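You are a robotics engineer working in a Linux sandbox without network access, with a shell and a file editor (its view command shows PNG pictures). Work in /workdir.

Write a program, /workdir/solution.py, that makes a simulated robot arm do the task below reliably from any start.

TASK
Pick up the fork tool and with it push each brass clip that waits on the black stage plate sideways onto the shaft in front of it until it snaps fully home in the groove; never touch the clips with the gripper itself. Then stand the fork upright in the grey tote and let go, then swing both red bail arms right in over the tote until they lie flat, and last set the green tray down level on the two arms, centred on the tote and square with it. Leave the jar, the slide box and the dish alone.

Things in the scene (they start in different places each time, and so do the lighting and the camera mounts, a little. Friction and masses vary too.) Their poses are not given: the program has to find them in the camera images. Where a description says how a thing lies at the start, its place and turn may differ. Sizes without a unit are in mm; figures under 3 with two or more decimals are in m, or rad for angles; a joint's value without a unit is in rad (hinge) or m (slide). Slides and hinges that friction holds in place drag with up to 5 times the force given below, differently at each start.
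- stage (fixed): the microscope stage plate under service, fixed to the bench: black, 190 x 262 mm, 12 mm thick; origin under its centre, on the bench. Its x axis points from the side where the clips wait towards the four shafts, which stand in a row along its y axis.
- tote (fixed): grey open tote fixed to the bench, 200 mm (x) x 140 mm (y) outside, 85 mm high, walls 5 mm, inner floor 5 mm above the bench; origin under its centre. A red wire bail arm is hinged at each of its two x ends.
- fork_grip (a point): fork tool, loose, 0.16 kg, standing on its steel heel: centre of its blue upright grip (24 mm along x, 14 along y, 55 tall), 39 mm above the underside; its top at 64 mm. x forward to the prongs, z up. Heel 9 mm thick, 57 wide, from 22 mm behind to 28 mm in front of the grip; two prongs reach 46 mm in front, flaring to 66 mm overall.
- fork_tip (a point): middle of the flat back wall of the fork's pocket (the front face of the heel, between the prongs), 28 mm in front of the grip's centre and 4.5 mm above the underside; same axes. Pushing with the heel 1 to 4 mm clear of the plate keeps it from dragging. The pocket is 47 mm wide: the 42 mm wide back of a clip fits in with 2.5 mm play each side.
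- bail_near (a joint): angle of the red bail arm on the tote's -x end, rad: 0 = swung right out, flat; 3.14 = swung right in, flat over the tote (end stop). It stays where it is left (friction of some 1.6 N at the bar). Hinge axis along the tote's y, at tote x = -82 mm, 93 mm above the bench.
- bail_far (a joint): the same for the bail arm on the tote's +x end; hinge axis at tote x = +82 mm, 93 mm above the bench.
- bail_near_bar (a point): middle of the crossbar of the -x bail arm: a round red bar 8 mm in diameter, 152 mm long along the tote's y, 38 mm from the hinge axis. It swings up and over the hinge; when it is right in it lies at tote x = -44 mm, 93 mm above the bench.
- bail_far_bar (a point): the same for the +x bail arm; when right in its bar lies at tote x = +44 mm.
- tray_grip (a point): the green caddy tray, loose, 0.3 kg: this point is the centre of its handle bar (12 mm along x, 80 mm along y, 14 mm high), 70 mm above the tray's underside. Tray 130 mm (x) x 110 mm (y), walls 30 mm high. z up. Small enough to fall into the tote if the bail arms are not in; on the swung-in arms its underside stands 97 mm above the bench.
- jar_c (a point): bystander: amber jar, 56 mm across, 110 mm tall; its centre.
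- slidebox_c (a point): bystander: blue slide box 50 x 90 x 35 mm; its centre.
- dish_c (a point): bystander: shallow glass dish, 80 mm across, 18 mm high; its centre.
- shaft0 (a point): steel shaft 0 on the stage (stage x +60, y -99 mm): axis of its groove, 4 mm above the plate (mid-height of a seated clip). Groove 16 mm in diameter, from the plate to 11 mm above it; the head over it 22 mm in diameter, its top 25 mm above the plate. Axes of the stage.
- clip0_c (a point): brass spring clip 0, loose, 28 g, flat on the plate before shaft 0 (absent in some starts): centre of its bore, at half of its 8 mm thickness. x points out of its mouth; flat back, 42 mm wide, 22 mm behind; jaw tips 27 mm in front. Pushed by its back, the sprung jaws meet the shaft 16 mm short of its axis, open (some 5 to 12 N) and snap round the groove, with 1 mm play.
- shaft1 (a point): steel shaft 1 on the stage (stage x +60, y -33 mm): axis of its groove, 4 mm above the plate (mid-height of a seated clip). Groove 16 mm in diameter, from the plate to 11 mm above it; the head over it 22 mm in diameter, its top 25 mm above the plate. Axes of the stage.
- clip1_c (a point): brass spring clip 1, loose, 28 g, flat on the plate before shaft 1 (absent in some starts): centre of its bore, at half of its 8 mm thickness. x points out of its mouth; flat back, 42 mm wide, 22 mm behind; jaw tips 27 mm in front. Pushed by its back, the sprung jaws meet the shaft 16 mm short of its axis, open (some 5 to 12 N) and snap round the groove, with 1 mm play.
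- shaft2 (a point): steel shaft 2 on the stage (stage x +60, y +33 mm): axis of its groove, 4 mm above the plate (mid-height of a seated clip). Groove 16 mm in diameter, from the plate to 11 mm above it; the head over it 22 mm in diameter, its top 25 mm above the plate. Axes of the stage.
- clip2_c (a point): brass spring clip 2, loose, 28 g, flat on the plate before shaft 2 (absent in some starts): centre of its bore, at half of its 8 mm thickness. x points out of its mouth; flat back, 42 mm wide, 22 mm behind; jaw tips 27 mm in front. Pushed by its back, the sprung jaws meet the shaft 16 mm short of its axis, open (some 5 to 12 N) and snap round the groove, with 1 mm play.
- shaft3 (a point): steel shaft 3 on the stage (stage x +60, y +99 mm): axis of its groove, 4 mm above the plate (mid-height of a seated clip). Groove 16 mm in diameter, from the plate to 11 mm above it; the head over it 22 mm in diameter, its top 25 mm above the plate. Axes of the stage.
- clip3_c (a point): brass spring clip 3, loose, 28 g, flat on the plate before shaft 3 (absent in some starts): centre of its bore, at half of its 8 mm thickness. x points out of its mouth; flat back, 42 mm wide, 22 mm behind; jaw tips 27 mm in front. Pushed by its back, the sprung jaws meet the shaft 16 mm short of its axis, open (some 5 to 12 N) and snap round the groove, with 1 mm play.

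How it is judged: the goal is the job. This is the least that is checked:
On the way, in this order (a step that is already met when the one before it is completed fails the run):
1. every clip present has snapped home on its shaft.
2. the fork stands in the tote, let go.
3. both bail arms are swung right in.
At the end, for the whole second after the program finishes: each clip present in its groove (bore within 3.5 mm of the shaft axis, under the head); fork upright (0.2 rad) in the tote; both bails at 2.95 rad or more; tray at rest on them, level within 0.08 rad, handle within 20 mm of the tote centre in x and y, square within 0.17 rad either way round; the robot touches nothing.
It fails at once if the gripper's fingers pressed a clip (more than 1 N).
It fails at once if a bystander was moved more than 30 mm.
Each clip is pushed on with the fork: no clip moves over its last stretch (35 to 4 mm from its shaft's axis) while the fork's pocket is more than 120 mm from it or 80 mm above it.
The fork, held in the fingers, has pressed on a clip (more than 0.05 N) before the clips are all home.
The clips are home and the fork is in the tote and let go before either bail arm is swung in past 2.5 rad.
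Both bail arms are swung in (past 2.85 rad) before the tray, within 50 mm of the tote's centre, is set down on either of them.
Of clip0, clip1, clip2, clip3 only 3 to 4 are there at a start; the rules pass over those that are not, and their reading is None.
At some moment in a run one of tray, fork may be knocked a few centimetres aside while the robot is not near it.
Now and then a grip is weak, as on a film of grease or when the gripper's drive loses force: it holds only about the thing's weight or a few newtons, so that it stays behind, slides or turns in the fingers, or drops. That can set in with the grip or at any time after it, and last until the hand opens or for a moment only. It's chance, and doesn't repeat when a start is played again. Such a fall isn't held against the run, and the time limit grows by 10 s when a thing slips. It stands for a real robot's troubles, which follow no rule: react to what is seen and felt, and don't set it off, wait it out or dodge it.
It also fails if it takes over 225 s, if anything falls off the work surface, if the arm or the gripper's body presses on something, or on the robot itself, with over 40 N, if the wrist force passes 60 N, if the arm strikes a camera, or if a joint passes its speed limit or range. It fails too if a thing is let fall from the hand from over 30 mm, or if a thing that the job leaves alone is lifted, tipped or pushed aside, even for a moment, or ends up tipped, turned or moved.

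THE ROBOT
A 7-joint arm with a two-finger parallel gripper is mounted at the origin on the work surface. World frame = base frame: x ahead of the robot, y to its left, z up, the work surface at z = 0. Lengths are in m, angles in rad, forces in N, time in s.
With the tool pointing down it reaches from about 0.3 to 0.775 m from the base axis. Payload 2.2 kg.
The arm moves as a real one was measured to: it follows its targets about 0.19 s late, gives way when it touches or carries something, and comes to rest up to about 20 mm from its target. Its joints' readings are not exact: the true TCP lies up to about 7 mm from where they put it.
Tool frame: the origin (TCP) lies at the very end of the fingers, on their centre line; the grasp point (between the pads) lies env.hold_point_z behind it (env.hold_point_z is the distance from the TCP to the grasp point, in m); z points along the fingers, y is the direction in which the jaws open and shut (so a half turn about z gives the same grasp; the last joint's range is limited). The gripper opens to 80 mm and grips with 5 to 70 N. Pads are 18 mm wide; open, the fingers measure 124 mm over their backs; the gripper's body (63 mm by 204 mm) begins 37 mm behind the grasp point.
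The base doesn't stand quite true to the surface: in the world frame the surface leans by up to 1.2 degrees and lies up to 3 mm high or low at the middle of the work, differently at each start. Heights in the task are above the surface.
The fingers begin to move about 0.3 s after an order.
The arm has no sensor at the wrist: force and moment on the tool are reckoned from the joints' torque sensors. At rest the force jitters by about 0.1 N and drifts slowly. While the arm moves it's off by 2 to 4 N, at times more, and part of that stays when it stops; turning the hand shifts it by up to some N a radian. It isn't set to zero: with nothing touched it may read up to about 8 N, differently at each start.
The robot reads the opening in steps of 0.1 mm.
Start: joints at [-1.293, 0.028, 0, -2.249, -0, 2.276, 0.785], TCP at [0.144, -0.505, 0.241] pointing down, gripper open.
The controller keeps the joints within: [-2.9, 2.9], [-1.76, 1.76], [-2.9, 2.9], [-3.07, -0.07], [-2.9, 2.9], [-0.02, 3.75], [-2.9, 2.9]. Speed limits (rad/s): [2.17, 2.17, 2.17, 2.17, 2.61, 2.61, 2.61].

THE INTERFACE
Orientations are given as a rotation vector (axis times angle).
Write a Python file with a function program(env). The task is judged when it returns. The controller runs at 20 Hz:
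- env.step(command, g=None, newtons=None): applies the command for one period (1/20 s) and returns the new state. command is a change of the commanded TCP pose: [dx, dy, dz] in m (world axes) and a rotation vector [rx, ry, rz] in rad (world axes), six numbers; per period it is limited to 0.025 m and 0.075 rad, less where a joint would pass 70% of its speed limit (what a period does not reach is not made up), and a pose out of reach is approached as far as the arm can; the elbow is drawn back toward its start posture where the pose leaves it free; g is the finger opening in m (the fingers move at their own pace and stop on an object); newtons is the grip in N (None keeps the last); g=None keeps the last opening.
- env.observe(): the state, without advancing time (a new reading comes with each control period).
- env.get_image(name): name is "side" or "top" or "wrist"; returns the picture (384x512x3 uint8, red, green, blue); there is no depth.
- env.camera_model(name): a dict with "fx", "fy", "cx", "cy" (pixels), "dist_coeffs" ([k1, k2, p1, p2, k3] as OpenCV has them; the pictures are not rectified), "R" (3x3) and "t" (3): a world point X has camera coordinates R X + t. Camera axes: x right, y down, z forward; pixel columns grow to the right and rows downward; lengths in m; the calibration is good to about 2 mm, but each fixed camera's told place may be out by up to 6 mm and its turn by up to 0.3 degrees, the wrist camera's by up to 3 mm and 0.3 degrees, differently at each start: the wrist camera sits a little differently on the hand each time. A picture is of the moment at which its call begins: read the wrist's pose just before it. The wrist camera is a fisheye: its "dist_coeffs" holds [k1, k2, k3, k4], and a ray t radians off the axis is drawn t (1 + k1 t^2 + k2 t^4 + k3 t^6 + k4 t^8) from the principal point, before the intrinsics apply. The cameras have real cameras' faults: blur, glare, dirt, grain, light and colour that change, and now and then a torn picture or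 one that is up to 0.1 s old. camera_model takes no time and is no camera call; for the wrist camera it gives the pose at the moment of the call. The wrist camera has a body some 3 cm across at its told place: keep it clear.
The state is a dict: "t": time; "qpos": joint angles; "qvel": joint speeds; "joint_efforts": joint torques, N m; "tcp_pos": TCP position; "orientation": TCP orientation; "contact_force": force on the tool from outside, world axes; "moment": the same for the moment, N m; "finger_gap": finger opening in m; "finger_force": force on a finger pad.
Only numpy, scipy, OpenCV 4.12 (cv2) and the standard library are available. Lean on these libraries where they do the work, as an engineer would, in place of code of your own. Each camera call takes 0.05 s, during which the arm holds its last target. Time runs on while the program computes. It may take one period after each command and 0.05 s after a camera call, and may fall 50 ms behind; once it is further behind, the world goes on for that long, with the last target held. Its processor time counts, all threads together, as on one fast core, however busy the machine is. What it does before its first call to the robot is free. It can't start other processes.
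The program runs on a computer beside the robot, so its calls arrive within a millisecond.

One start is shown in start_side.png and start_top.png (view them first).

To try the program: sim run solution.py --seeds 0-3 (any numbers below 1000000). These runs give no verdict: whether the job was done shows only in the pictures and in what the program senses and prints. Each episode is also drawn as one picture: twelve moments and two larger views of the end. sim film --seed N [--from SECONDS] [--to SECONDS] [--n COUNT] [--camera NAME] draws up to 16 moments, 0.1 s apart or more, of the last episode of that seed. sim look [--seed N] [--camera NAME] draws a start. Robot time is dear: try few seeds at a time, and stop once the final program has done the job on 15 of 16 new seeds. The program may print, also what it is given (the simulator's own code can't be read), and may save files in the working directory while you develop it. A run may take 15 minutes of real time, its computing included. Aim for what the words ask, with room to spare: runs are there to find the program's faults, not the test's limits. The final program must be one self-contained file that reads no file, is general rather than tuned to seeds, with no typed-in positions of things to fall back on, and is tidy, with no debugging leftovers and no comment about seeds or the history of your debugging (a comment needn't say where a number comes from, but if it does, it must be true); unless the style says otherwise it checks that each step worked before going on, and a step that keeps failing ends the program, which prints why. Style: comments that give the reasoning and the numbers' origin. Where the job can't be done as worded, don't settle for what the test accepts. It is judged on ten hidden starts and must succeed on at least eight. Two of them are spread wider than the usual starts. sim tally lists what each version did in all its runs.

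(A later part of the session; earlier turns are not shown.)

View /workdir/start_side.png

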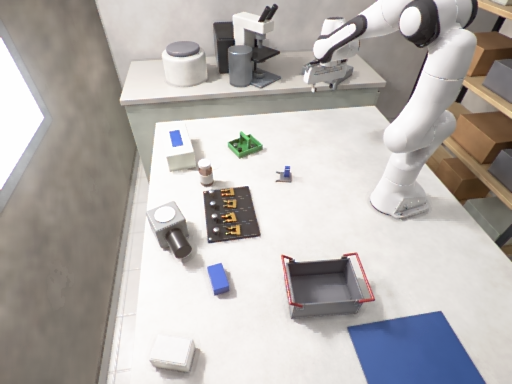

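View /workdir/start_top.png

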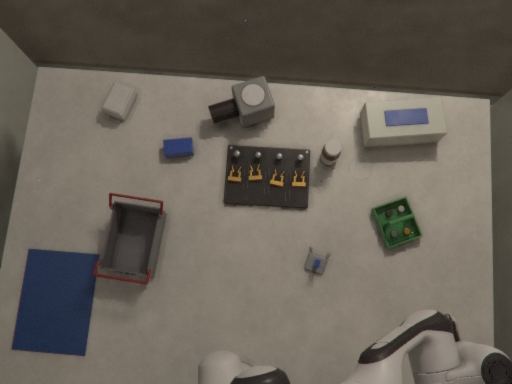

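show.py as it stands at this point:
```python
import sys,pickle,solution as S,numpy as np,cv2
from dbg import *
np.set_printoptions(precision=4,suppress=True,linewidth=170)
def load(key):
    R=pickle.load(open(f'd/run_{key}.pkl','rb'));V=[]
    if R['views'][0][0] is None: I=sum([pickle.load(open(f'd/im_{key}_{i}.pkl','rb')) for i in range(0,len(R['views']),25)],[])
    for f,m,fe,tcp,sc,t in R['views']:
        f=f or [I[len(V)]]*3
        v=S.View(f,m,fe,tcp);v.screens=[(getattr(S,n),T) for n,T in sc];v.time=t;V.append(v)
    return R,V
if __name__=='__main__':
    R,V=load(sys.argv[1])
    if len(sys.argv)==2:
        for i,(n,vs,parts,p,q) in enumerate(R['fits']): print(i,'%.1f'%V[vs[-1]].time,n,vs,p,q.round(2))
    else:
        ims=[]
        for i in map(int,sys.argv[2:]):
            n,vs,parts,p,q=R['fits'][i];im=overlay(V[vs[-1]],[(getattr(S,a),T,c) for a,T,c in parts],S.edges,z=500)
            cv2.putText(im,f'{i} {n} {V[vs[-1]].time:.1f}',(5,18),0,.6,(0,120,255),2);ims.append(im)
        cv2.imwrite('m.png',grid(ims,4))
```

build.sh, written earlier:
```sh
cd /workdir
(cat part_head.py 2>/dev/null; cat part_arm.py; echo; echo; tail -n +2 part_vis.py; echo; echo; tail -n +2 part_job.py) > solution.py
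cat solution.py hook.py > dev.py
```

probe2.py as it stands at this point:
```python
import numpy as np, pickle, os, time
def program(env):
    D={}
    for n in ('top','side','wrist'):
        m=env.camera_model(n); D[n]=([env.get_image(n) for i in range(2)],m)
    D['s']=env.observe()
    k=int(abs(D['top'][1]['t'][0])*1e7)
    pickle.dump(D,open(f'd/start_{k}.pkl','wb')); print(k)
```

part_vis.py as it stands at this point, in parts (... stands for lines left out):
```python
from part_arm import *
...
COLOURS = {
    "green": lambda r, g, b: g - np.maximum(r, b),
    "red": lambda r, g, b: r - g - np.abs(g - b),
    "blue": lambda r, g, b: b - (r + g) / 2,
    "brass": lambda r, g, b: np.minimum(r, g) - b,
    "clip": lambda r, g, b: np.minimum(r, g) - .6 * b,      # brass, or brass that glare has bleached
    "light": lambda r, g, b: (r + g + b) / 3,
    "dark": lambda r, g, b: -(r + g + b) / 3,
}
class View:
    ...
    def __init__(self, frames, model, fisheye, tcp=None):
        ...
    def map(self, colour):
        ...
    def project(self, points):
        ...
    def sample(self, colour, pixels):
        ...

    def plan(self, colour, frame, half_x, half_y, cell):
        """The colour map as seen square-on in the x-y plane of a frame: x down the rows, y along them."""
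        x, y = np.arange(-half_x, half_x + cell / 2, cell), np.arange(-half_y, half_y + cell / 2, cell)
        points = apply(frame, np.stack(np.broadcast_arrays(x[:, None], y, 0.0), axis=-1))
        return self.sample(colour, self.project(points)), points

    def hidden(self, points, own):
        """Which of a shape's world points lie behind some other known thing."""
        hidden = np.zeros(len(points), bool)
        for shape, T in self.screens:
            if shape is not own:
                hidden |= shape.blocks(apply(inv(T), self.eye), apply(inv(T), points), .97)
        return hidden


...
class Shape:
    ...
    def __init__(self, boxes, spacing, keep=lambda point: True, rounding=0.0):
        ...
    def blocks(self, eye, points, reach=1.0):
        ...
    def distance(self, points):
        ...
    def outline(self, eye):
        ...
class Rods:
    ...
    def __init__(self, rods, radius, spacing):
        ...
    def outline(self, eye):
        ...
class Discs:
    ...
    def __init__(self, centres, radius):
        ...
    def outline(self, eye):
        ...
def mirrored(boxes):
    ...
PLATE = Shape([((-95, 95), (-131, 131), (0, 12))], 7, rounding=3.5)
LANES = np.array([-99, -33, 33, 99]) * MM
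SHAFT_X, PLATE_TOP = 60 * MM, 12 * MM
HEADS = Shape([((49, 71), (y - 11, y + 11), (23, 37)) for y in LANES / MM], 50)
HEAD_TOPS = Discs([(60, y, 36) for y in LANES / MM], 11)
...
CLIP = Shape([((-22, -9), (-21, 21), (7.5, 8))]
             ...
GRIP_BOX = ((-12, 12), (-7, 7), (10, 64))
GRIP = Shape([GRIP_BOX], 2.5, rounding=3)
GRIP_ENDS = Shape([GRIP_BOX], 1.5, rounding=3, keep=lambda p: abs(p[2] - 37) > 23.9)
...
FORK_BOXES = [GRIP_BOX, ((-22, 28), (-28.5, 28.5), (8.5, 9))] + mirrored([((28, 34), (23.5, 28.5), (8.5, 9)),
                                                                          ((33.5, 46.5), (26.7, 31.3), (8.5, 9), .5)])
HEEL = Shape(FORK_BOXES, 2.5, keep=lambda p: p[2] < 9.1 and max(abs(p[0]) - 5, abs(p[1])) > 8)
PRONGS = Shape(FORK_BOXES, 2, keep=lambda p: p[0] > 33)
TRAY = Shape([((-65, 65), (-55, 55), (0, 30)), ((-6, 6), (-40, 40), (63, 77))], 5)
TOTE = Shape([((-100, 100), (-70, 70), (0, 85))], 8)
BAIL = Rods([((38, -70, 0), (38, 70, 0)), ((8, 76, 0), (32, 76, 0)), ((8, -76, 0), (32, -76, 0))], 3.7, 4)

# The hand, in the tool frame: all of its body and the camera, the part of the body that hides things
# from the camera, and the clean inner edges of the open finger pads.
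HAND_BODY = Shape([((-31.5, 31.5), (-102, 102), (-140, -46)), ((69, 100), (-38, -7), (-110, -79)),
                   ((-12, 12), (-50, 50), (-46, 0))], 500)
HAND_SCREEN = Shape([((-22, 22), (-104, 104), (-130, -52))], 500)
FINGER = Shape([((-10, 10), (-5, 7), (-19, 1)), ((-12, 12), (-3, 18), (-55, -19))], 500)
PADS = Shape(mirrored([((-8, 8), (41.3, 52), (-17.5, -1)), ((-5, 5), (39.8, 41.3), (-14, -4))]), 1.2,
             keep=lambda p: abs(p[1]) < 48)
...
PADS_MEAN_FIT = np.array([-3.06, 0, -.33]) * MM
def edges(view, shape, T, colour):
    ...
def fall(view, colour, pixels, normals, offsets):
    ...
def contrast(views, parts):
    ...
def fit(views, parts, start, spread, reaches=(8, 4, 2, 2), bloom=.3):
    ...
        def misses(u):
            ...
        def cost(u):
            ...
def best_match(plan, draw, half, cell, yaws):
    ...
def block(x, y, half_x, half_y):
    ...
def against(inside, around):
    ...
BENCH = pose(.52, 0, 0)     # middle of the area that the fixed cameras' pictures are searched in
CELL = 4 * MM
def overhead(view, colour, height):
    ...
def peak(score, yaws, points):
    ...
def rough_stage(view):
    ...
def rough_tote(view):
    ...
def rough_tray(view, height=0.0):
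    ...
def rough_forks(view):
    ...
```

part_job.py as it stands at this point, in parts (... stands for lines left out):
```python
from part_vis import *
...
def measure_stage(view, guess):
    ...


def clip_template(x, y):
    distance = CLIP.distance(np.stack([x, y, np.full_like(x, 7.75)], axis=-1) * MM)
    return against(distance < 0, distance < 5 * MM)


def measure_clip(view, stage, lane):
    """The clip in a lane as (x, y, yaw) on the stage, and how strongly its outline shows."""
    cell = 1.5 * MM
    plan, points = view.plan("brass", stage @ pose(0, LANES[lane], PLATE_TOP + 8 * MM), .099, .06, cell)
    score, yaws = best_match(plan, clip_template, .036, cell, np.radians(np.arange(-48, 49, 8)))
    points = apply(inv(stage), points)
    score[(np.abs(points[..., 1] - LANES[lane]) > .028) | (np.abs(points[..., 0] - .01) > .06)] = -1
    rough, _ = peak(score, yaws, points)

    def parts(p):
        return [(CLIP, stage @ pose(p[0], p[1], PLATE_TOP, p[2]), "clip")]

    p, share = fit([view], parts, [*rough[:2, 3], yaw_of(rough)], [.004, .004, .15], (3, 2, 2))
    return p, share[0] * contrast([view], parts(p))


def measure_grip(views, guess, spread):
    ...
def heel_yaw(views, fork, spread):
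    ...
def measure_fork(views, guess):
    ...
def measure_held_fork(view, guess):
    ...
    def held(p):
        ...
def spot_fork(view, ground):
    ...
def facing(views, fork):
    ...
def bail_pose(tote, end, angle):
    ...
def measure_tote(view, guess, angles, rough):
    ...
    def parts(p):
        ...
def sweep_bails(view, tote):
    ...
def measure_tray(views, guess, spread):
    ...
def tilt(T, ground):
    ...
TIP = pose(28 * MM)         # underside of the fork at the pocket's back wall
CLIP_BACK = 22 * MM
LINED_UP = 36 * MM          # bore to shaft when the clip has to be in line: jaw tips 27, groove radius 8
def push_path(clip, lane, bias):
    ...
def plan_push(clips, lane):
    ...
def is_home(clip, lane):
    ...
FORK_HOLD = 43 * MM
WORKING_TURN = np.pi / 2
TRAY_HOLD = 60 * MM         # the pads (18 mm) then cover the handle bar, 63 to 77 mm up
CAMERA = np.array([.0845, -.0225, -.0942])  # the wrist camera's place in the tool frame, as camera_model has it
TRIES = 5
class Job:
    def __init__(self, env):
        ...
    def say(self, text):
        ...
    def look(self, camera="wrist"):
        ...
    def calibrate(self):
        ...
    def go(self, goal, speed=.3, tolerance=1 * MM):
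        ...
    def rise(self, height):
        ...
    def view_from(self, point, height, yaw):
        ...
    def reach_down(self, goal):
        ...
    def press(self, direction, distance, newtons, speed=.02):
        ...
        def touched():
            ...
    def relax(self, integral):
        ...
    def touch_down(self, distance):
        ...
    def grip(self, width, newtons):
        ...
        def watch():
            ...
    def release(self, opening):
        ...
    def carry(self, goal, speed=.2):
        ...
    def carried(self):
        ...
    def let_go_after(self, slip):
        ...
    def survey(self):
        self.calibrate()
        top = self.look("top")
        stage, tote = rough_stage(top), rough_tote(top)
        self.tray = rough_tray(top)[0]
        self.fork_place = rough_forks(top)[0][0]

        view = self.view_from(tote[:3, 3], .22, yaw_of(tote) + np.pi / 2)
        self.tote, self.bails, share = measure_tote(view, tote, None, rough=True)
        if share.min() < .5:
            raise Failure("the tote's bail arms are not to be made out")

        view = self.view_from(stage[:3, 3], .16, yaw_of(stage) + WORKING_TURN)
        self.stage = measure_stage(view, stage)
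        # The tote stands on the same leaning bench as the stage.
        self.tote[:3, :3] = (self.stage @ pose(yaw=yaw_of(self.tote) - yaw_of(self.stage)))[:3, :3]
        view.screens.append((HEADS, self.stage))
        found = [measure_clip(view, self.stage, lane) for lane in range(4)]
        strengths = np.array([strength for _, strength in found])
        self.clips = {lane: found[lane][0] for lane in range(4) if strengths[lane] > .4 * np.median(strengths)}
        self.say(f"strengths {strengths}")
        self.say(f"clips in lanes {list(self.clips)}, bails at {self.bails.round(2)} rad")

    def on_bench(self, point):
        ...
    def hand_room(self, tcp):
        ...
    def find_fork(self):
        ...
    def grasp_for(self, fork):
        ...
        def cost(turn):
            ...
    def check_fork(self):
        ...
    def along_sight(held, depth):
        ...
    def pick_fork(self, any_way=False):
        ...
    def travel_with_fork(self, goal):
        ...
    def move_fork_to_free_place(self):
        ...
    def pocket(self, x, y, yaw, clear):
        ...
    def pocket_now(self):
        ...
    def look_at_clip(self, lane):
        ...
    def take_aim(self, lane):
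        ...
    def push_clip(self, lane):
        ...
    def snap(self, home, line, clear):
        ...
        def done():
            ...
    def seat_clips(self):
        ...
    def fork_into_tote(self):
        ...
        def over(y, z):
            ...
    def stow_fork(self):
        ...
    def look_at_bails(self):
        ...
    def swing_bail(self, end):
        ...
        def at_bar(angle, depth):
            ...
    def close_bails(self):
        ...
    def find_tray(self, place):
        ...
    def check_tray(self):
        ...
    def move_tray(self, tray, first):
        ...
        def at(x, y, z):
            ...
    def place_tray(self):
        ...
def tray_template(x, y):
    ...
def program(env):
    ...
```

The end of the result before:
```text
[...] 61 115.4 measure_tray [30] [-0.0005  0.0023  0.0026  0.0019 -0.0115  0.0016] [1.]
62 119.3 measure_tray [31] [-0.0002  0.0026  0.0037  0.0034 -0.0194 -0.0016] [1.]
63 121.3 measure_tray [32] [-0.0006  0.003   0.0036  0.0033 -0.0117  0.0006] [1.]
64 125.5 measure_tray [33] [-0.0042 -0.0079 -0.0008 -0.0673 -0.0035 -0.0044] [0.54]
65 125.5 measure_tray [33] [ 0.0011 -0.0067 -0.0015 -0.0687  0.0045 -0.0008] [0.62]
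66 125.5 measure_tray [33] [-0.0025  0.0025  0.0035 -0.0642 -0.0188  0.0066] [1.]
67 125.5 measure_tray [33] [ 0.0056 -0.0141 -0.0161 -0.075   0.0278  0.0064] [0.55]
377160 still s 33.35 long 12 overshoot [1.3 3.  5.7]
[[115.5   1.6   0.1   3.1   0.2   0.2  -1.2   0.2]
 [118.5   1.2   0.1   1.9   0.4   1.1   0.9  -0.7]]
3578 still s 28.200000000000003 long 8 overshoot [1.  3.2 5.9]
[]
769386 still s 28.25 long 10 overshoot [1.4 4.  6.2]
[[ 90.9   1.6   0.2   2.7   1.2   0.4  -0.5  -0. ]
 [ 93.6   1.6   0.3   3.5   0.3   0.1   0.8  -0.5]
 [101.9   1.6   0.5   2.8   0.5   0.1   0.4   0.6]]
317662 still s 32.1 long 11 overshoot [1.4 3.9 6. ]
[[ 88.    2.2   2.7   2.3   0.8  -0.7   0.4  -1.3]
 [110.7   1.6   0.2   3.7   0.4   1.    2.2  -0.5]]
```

```bash
cd /workdir && python3 show.py 317662 38 43 45 47 49 61 63 66
```

View /workdir/m.png

View /workdir/pics/film_29_13.png

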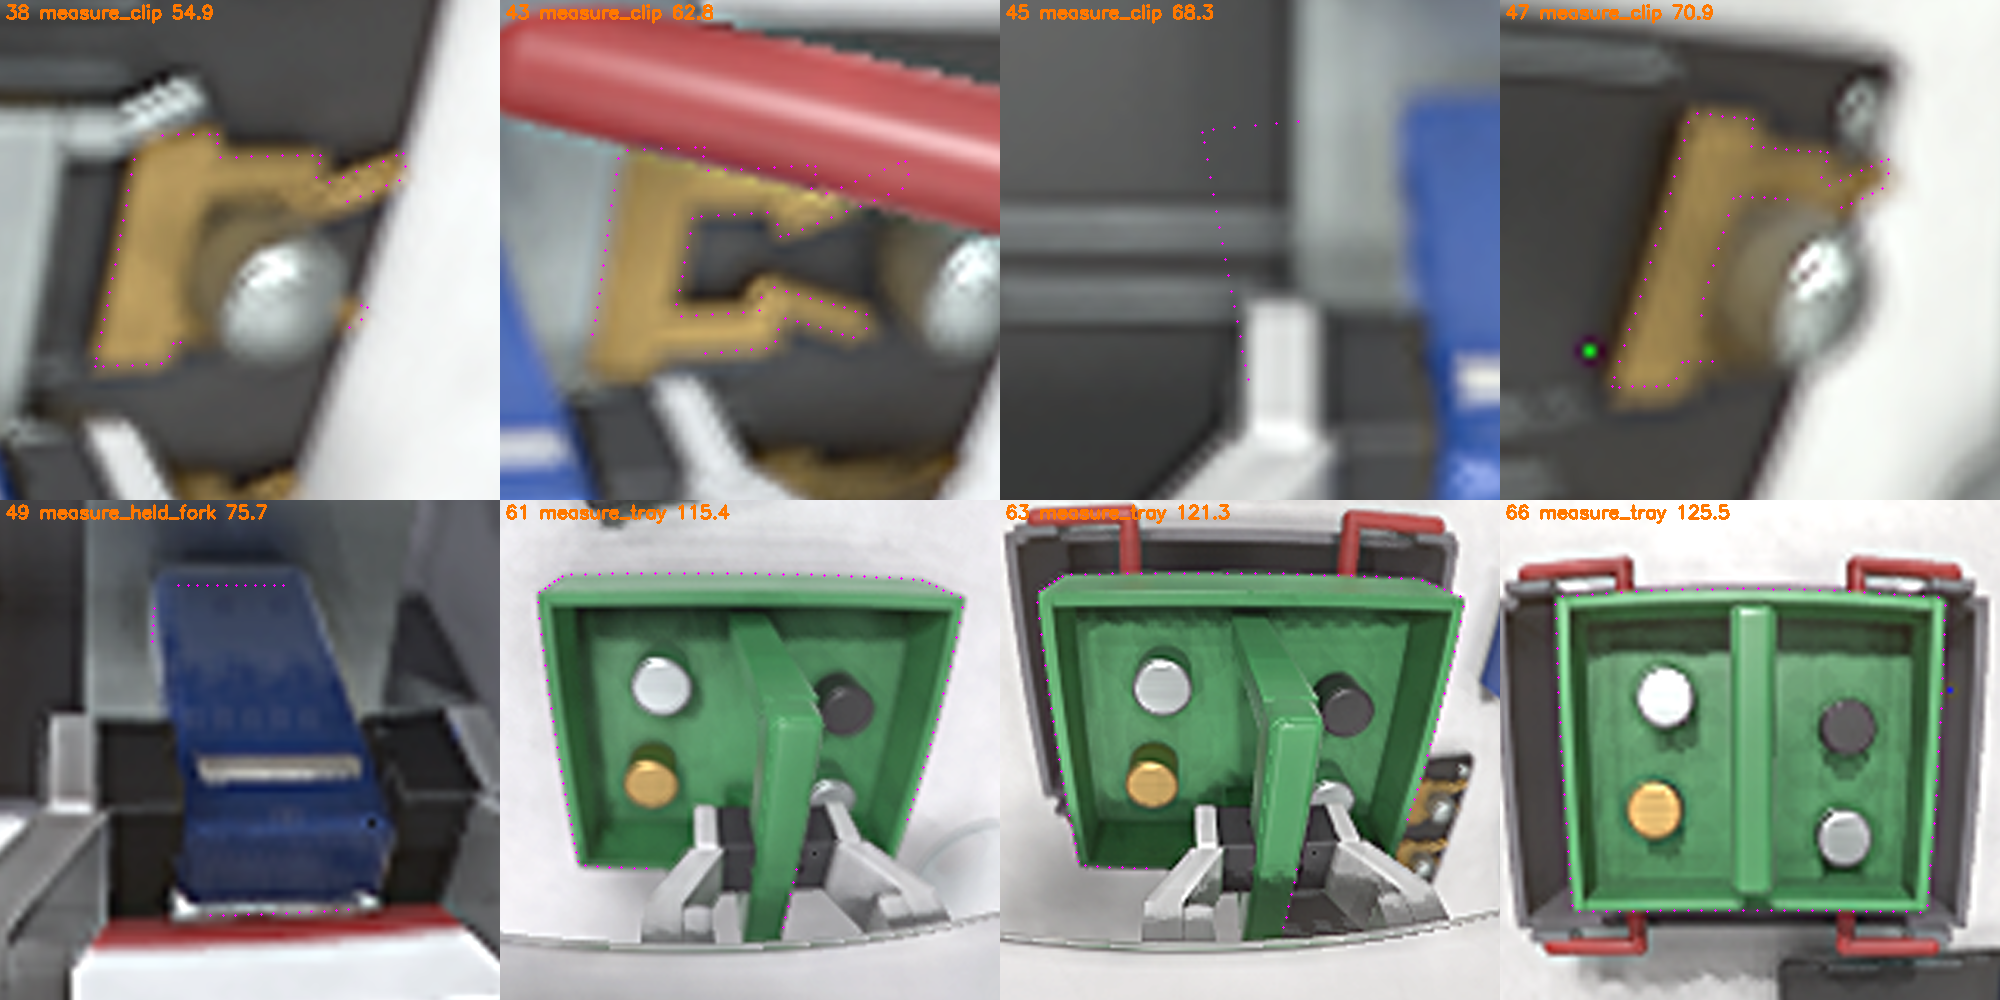

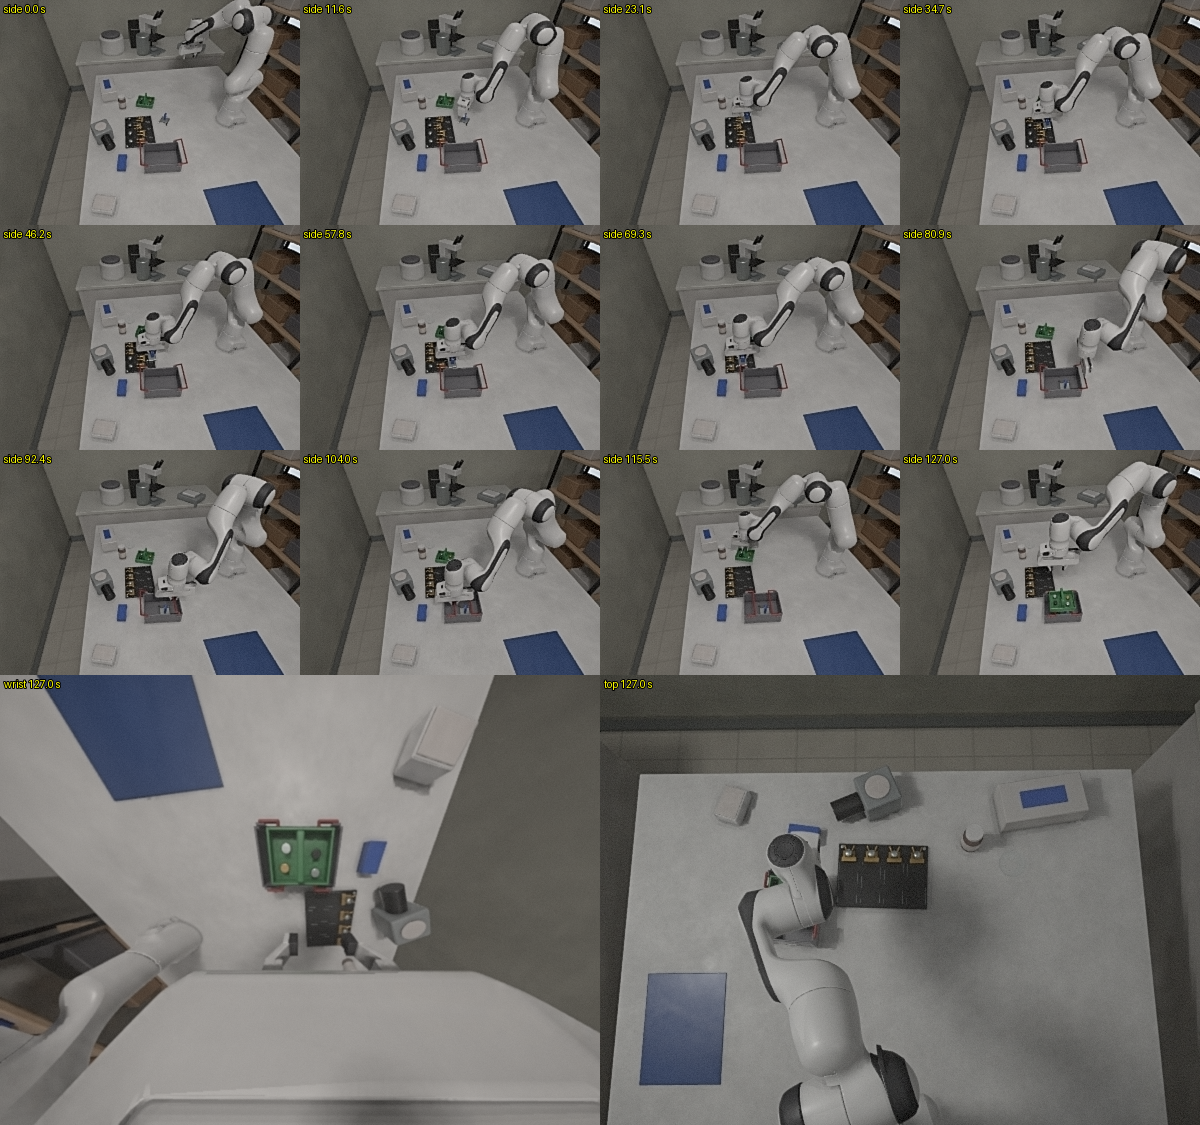

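```bash
cd /workdir && python3 raw.py 317662 57 76; cat raw.py; cat > t30.py <<'E'
import sys,show,solution as S,numpy as np
for key in sys.argv[1:]:
    R,V=show.load(key)
    f=[x for x in R['fits'] if x[0]=='measure_tote']
    f=max(f[:2],key=lambda x:x[4].sum())
    pts=np.vstack([S.apply(T,S.BAIL.points) for _,T,_ in f[2]])
    tote=f[2][1][1]@S.inv(S.pose(.082,0,.093,pitch=-f[3][5]))
    st=[x for x in R['fits'] if x[0]=='measure_stage'][-1][2][0][1]
    L=S.inv(st)@tote
    print(key,'tote in stage',L[:3,3],S.yaw_of(L))
    pts=np.vstack([pts,S.apply(tote,S.TOTE.points)])
    best=[]
    tend=[V[x[1][-1]].time for x in R['fits'] if x[0]=='measure_held_fork'][-1]
    for s,ref,_,_ in R['log']:
        if s['t']>tend: break
        T=np.eye(4);T[:3,:3]=S.Rotation.from_rotvec(s['orientation']).as_matrix();T[:3,3]=s['tcp_pos']
        best.append((S.HAND_BODY.distance(S.apply(S.inv(T),pts)).min()-.004,s['t']))
    print('  min room',min(best))
E
python3 t30.py 377160 3578 769386 317662 144357 53796 719056
```

View /workdir/m.png

```text
from show import *
R,V=load(sys.argv[1]);t0,t1=map(float,sys.argv[2:4])
ims=[]
for v in V:
    if v.fisheye and t0<=v.time<=t1:
        im=np.clip(v.image/np.percentile(v.image,97)*255,0,255).astype(np.uint8)[...,::-1]
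        x,y,w,h=(200,150,200,140) if len(sys.argv)<5 else (100,60,320,224)
        im=cv2.resize(im[y:y+h,x:x+w],(500,350),interpolation=cv2.INTER_CUBIC);cv2.putText(im,'%.1f'%v.time,(5,18),0,.6,(0,120,255),2);ims.append(im)
cv2.imwrite('m.png',grid(ims[:20],4))
377160 tote in stage [-0.0949  0.3136  0.0059] -0.04563109261151455
  min room (np.float64(0.03228105669669103), 65.5333)
3578 tote in stage [-0.1486  0.4124  0.0043] 0.08754184114415574
  min room (np.float64(0.05876512167572173), 59.1583)
769386 tote in stage [-0.064   0.2415  0.0042] 0.04526122147244577
  min room (np.float64(0.027360106405991003), 44.3667)
317662 tote in stage [-0.1043  0.2444  0.0035] -0.0605237220977399
  min room (np.float64(0.019161276223597784), 65.9917)
144357 tote in stage [-0.0923  0.307   0.0051] 0.04157866923199722
Traceback (most recent call last):
  File "/workdir/t30.py", line 13, in <module>
    tend=[V[x[1][-1]].time for x in R['fits'] if x[0]=='measure_held_fork'][-1]
         ~~~~~~~~~~~~~~~~~~~~~~~~~~~~~~~~~~~~~~~~~~~~~~~~~~~~~~~~~~~~~~~~~~^^^^
IndexError: list index out of range
```

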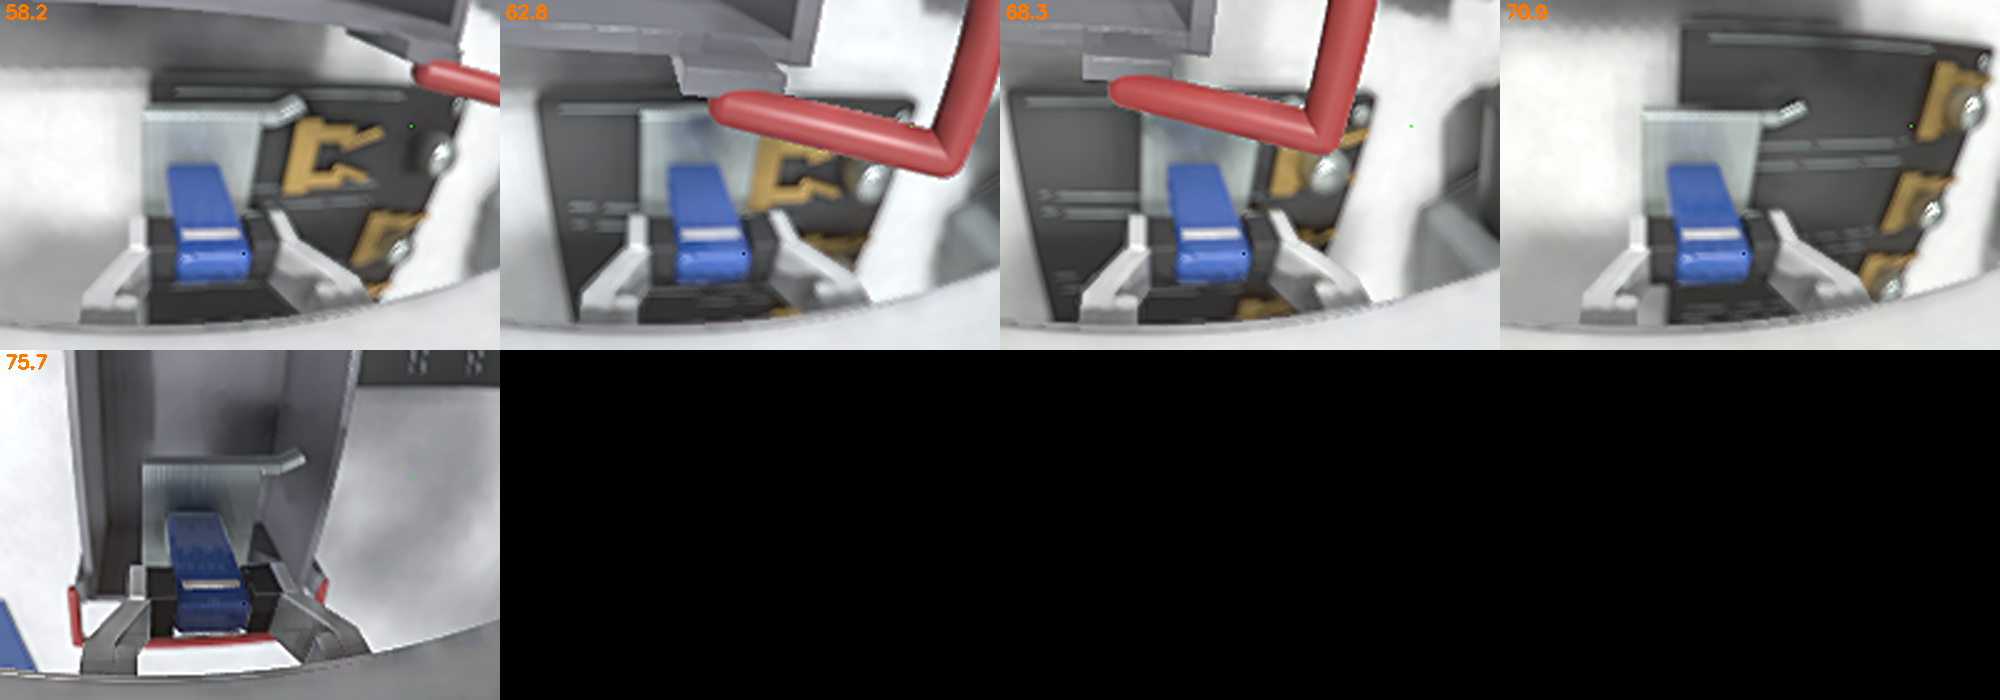

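```bash
cd /workdir && cat dbg.py; python3 - <<'E'
import pickle
d=pickle.load(open('d/start_390536.pkl','rb'))
print(type(d), d.keys() if hasattr(d,'keys') else len(d))
for k,v in (d.items() if hasattr(d,'items') else enumerate(d)): print(k,type(v), len(v) if hasattr(v,'__len__') else v, [type(x) for x in v] if isinstance(v,(list,tuple)) else '')
E
```

```text
import numpy as np,cv2
def overlay(view,parts,edges,box=None,z=4,raw=None):
    im=np.clip(view.image/np.percentile(view.image,97)*255,0,255).astype(np.uint8)[...,::-1]
    P=np.vstack([edges(view,s,T,c)[1] for s,T,c in parts])
    if box is None:
        c=(P.min(0)+P.max(0))/2;h=(P.max(0)-P.min(0)).max()/2+12;box=(c[0]-h,c[1]-h,2*h,2*h);z=z/(2*h) if z>50 else z
    x,y,w,h=box;M=np.array([[z,0,-x*z],[0,z,-y*z]],float)
    im=cv2.warpAffine(im,M,(int(round(w*z)),int(round(h*z))),flags=cv2.INTER_CUBIC)
    for p in P: cv2.circle(im,tuple(np.round((p-[x,y])*z).astype(int).tolist()),1,(255,0,255),-1)
    return im
def grid(ims,n):
    ims=list(ims)+[np.zeros_like(ims[0])]*(-len(ims)%n)
    return np.vstack([np.hstack(ims[i:i+n]) for i in range(0,len(ims),n)])
<class 'dict'> dict_keys(['top', 'side', 'wrist', 's'])
top <class 'tuple'> 2 [<class 'list'>, <class 'dict'>]
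side <class 'tuple'> 2 [<class 'list'>, <class 'dict'>]
wrist <class 'tuple'> 2 [<class 'list'>, <class 'dict'>]
s <class 'dict'> 10
```

```bash
cd /workdir && cat > t31.py <<'E'
import pickle,solution as S,numpy as np,cv2
from dbg import grid
keys='390536 144357 53796 377160 719056 3578 662948 769386 169733 203096 671794 541645 123579 317662 587421 420390'.split()
ims=[]
for n,k in enumerate(keys):
    d=pickle.load(open(f'd/start_{k}.pkl','rb'));f,m=d['top'];v=S.View(f[:3],m,False)
    x,y=np.arange(.85,.2,-.0016),np.arange(.45,-.5,-.0019)
    x,y=np.arange(.85,.2,-.0019),np.arange(.45,-.5,-.0019)
    P=np.stack(np.broadcast_arrays(x[:,None],y,0.03),-1);px=v.project(P).astype(np.float32)
    im=cv2.remap(v.image,px[...,0],px[...,1],cv2.INTER_LINEAR);im=np.clip(im/np.percentile(im,97)*255,0,255).astype(np.uint8)[...,::-1].copy()
    t=S.rough_tray(v)[0]
    c=S.apply(t,[[.102,.032,0],[.102,-.032,0],[-.102,-.032,0],[-.102,.032,0]])
    cv2.polylines(im,[np.c_[(.45-c[:,1])/.0019,(.85-c[:,0])/.0019].astype(np.int32)],True,(255,0,255),1)
    cv2.putText(im,str(n),(5,18),0,.6,(0,120,255),2);ims.append(im)
cv2.imwrite('m.png',grid(ims,4))
E
python3 t31.py
```

View /workdir/m.png

```text
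Traceback (most recent call last):
  File "/workdir/t31.py", line 6, in <module>
    d=pickle.load(open(f'd/start_{k}.pkl','rb'));f,m=d['top'];v=S.View(f[:3],m,False)
                                                                ~~~~~~^^^^^^^^^^^^^^^
  File "/workdir/solution.py", line 221, in __init__
    a, b, c = frames
    ^^^^^^^
ValueError: not enough values to unpack (expected 3, got 2)
```

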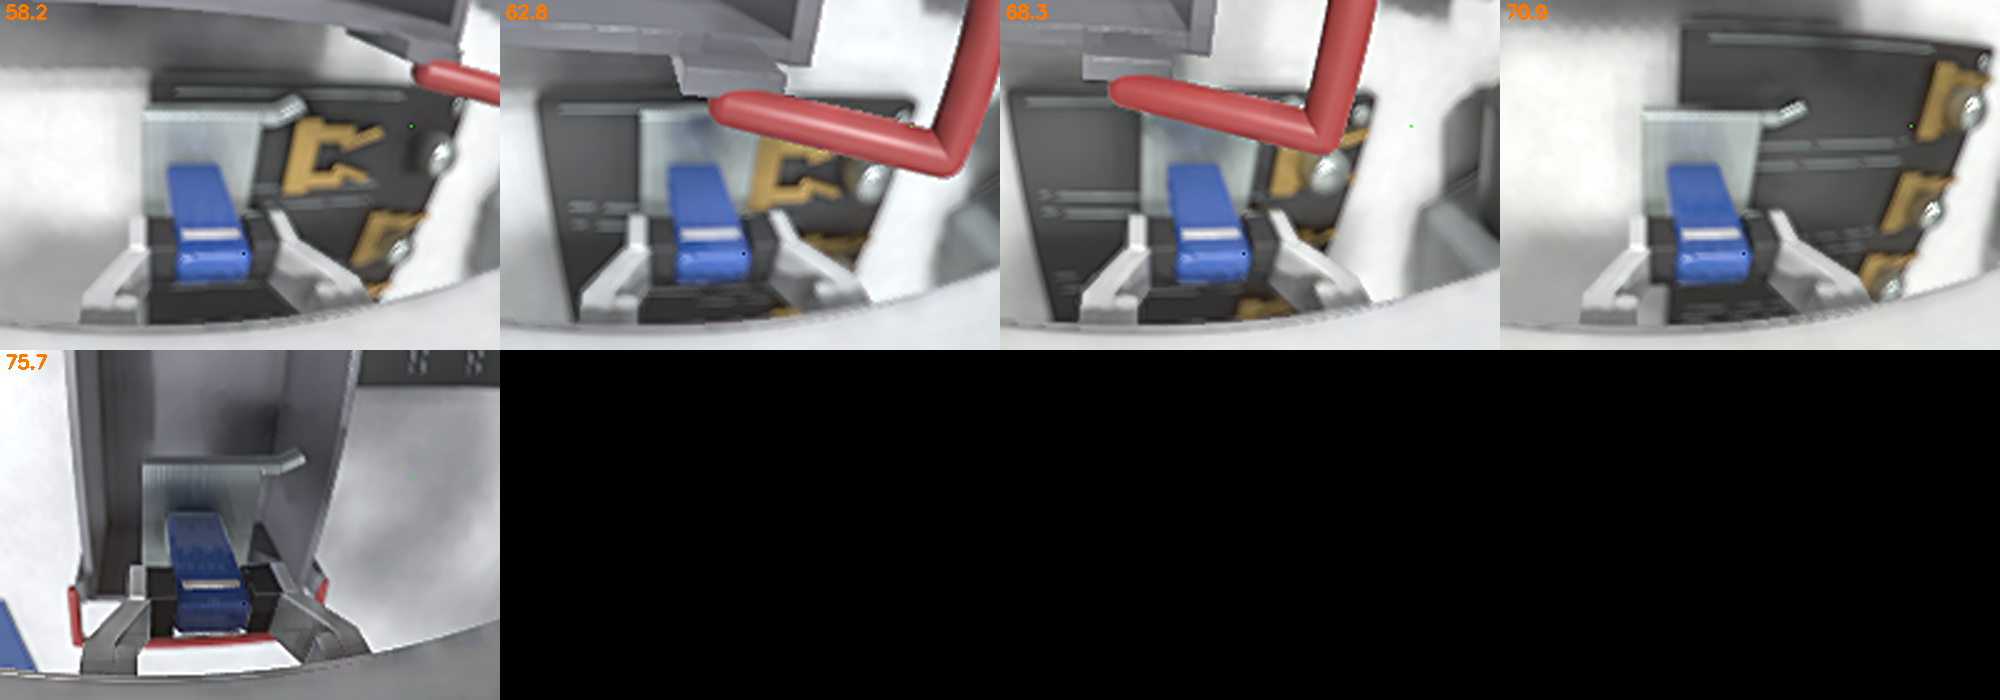

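```bash
cd /workdir && sed -i 's/S.View(f\[:3\]/S.View([f[0],f[1],f[0]]/' t31.py && python3 t31.py
```

View /workdir/m.png

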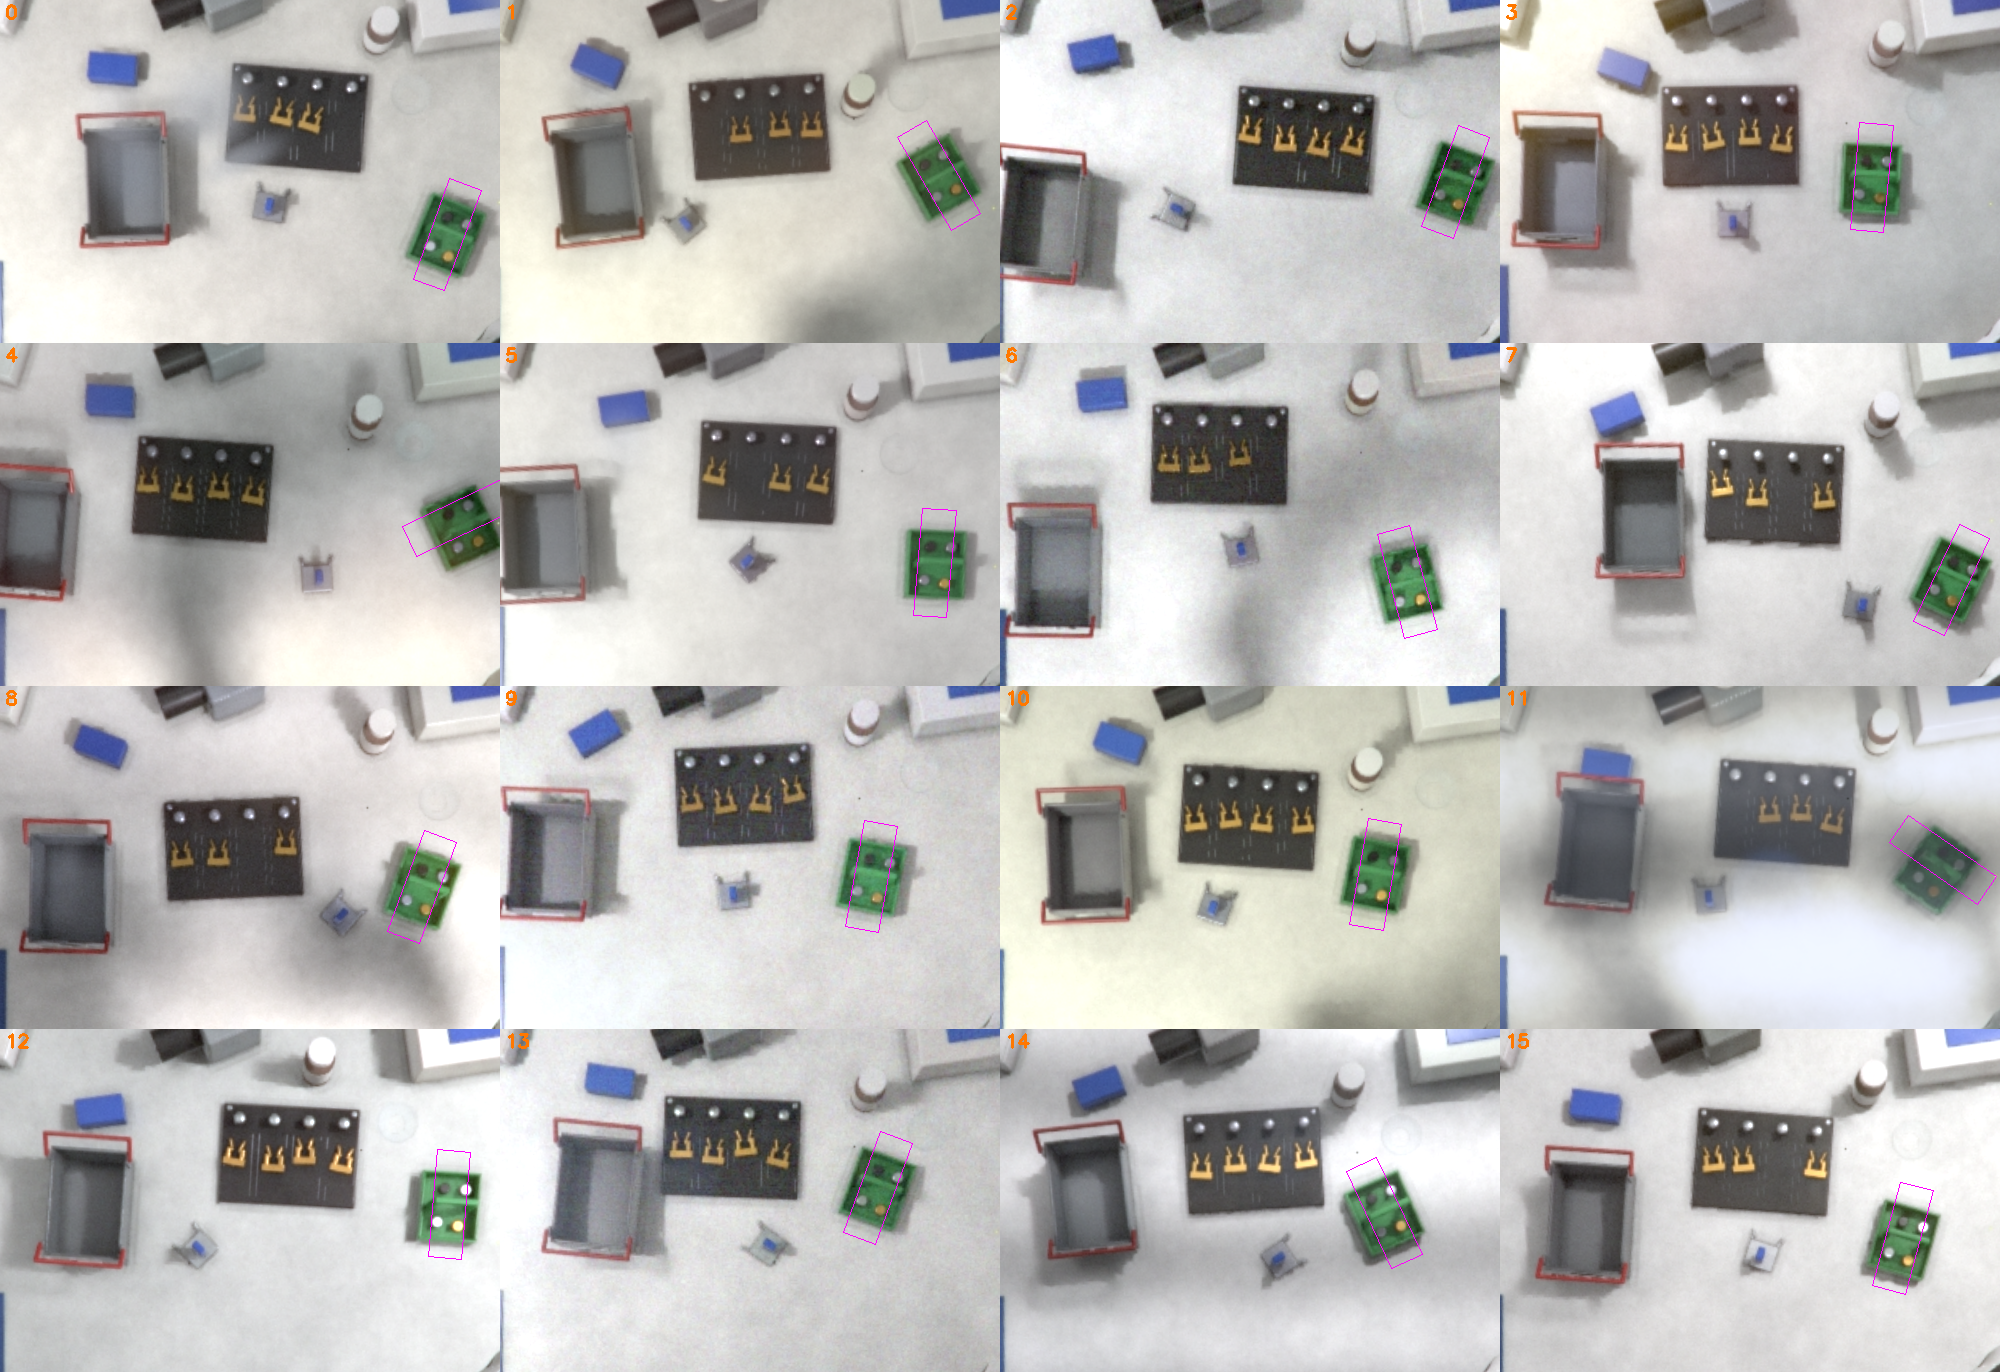

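```bash
cd /workdir && python3 - <<'E'
import re
p=open('part_vis.py').read()
p=p.replace('''    def hidden(self, points, own):
        """Which of a shape's world points lie behind some other known thing."""''','''    def hidden(self, points, own=None):
        """Which world points lie behind a known thing, other than the shape they belong to."""''')
p=p.replace('''
# The hand, in the tool frame''','''BAIL_SCREEN = Shape([((32, 44), (-82, 82), (-6, 6))] + mirrored([((-12, 38), (66, 82), (-8, 6))]), 500)

# The hand, in the tool frame''')
open('part_vis.py','w').write(p)
p=open('part_job.py').read()
p=p.replace('''    score, yaws = best_match(plan, clip_template, .036''','''    plan[view.hidden(points.reshape(-1, 3)).reshape(plan.shape)] = 0
    score, yaws = best_match(np.maximum(plan, 0), clip_template, .036''')
open('part_job.py','w').write(p)
E
sh build.sh; cat > t32.py <<'E'
import sys,show,solution as S,numpy as np,time
for key in sys.argv[1:]:
    R,V=show.load(key)
    f=[x for x in R['fits'] if x[0]=='measure_tote']
    f=max(f[:2],key=lambda x:x[4].sum())
    tote=f[2][1][1]@S.inv(S.pose(.082,0,.093,pitch=-f[3][5]))
    print(key);k=0
    for n,vs,parts,p,q in R['fits']:
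        if n!='measure_clip':continue
        st=parts[0][1]@S.inv(S.pose(p[0],p[1],S.PLATE_TOP,p[2]))
        lane=k if k<4 else np.argmin(abs(S.LANES-p[1]));k+=1
        v=V[vs[0]];sc=list(v.screens)
        v.screens+=[(S.TOTE,tote)]+[(S.BAIL_SCREEN,T) for _,T,_ in f[2]]
        t=time.process_time();r=S.measure_clip(v,st,lane);t=time.process_time()-t;v.screens=sc
        print('%6.1f'%v.time,lane,p,q.round(2),r[0]-p,np.round(r[1:],2),'%.2f'%t)
E
python3 t32.py 377160 3578 769386 317662
```

```text
377160
   7.2 0 [-0.0124 -0.0994 -0.153 ] [1.] [-0. -0. -0.] [0.46] 0.10
   7.2 1 [ 0.0017 -0.0372  0.0089] [0.99] [-0. -0.  0.] [0.48] 0.11
   7.2 2 [-0.005   0.0346  0.2042] [1.] [ 0.  0. -0.] [0.52] 0.11
   7.2 3 [-0.0081  0.1013 -0.0827] [1.] [ 0. -0.  0.] [0.53] 0.10
  17.1 0 [-0.0126 -0.0944 -0.1525] [0.96] [ 0. -0.  0.] [0.33] 0.13
  23.6 0 [ 0.0254 -0.0997  0.0004] [0.86] [0. 0. 0.] [0.3] 0.14
  29.1 0 [ 0.0606 -0.0994 -0.0238] [0.85] [-0. -0.  0.] [0.28] 0.13
  30.8 1 [ 0.0029 -0.0382  0.0103] [0.96] [ 0. -0.  0.] [0.34] 0.14
  35.0 1 [ 0.0256 -0.0351 -0.0108] [0.84] [ 0. -0.  0.] [0.29] 0.12
  40.5 1 [ 0.0608 -0.0336  0.0011] [0.78] [ 0. -0.  0.] [0.26] 0.13
  43.7 2 [-0.0039  0.0341  0.1966] [0.97] [-0. -0. -0.] [0.37] 0.12
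  49.2 2 [0.0263 0.0325 0.0035] [0.91] [ 0. -0.  0.] [0.32] 0.12
  54.5 2 [ 0.0609  0.0322 -0.001 ] [0.78] [-0.  0. -0.] [0.28] 0.13
  57.9 3 [-0.0071  0.101  -0.0986] [0.94] [ 0. -0.  0.] [0.35] 0.13
  62.7 3 [ 0.0267  0.0993 -0.0073] [0.89] [ 0.      0.     -0.0002] [0.32] 0.14
  68.1 3 [ 0.061   0.0981 -0.0114] [0.8] [-0. -0.  0.] [0.28] 0.13
3578
   7.7 0 [-0.0133 -0.0998 -0.202 ] [1.] [-0.  0.  0.] [0.52] 0.09
   7.7 1 [-0.0134 -0.0267 -0.1191] [1.] [ 0. -0. -0.] [0.51] 0.08
   7.7 2 [-0.0207  0.004   0.9324] [0.2] [-0.0003 -0.      0.0019] [0.02] 0.11
   7.7 3 [-0.006   0.0986 -0.1853] [1.] [ 0. -0.  0.] [0.6] 0.09
  17.9 0 [-0.0148 -0.0954 -0.2006] [0.91] [-0.  0. -0.] [0.32] 0.10
  24.5 0 [ 0.0241 -0.1002  0.0104] [0.9] [ 0.0001  0.     -0.0016] [0.3] 0.10
  30.1 0 [ 0.0607 -0.1001  0.0121] [0.74] [-0.      0.0002 -0.0037] [0.24] 0.10
  31.9 1 [-0.0123 -0.0273 -0.1156] [0.93] [ 0. -0.  0.] [0.32] 0.10
  36.8 1 [ 0.025  -0.0315  0.0122] [0.91] [ 0.      0.     -0.0005] [0.3] 0.10
  42.4 1 [ 0.0608 -0.0343  0.0083] [0.84] [-0.      0.     -0.0015] [0.28] 0.11
  44.5 3 [-0.0036  0.0979 -0.1966] [0.94] [ 0. -0. -0.] [0.32] 0.10
  49.4 3 [0.026  0.0983 0.0049] [0.9] [ 0. -0.  0.] [0.31] 0.11
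  54.9 3 [0.0605 0.0969 0.0099] [0.89] [ 0. -0. -0.] [0.29] 0.12
769386
   7.2 0 [-0.0075 -0.0946  0.138 ] [0.99] [-0.  0. -0.] [0.52] 0.09
   7.2 1 [-0.0213 -0.0638  0.875 ] [0.22] [ 0. -0.  0.] [0.03] 0.09
   7.2 2 [-0.0082  0.0325  0.027 ] [0.98] [-0.  0. -0.] [0.55] 0.09
   7.2 3 [0.008  0.1025 0.2154] [1.] [ 0.  0. -0.] [0.52] 0.08
  17.1 0 [-0.0077 -0.0893  0.1437] [0.97] [ 0. -0.  0.] [0.42] 0.12
  23.0 0 [ 0.0242 -0.0979  0.0088] [0.94] [-0.  0. -0.] [0.35] 0.12
  28.6 0 [ 0.0611 -0.1004 -0.0137] [0.86] [-0.      0.      0.0002] [0.33] 0.13
  32.0 2 [-0.0056  0.0312  0.0231] [0.87] [ 0. -0.  0.] [0.39] 0.12
  36.6 2 [0.0253 0.0324 0.0069] [0.88] [ 0.  0. -0.] [0.36] 0.12
  42.3 2 [0.0614 0.0319 0.002 ] [0.82] [-0.  0. -0.] [0.32] 0.12
  45.0 3 [0.0098 0.1015 0.2203] [0.93] [-0.     -0.      0.0003] [0.43] 0.10
  49.2 3 [0.0256 0.0996 0.0106] [0.85] [-0. -0.  0.] [0.3] 0.10
  54.7 3 [ 0.061   0.0986 -0.0076] [0.74] [ 0. -0.  0.] [0.28] 0.11
317662
   7.1 0 [-0.0126 -0.0933 -0.2256] [1.] [-0. -0.  0.] [0.54] 0.10
   7.1 1 [ 0.0056 -0.0271  0.141 ] [1.] [-0. -0. -0.] [0.56] 0.07
   7.1 2 [-0.0127  0.0323 -0.035 ] [0.99] [-0. -0.  0.] [0.62] 0.07
   7.1 3 [-0.0032  0.0944  0.0076] [1.] [ 0. -0.  0.] [0.66] 0.07
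  19.2 0 [-0.0132 -0.0904 -0.2158] [0.95] [ 0. -0.  0.] [0.37] 0.10
  25.0 0 [ 0.0242 -0.0959  0.0203] [0.76] [ 0.     -0.      0.0002] [0.27] 0.11
  30.6 0 [ 0.0603 -0.099   0.0096] [0.76] [-0.  0. -0.] [0.26] 0.10
  32.4 1 [ 0.0066 -0.0272  0.1416] [0.96] [-0.  0. -0.] [0.4] 0.10
  36.4 1 [ 0.024  -0.0299  0.0195] [0.75] [-0.  0. -0.] [0.28] 0.10
  41.9 1 [ 0.0606 -0.034   0.0259] [0.85] [ 0.     -0.      0.0002] [0.31] 0.11
  44.6 2 [-0.0119  0.0321 -0.0342] [0.93] [ 0.  0. -0.] [0.37] 0.10
  49.5 2 [0.0253 0.0318 0.0098] [0.87] [-0.0001  0.      0.0003] [0.33] 0.10
  54.9 2 [0.0609 0.0315 0.0227] [0.86] [0. 0. 0.] [0.31] 0.10
  58.2 3 [-0.002   0.0936  0.0047] [0.96] [-0.  0. -0.] [0.37] 0.10
  62.8 3 [0.0256 0.0955 0.0314] [0.71] [ 0.0004  0.001  -0.0382] [0.32] 0.11
  68.3 3 [-0.0165  0.0733  0.1289] [0.32] [0.0641 0.0285 0.6098] [0.1] 0.10
  70.9 3 [ 0.0607  0.1009 -0.011 ] [0.7] [ 0. -0.  0.] [0.19] 0.10
```

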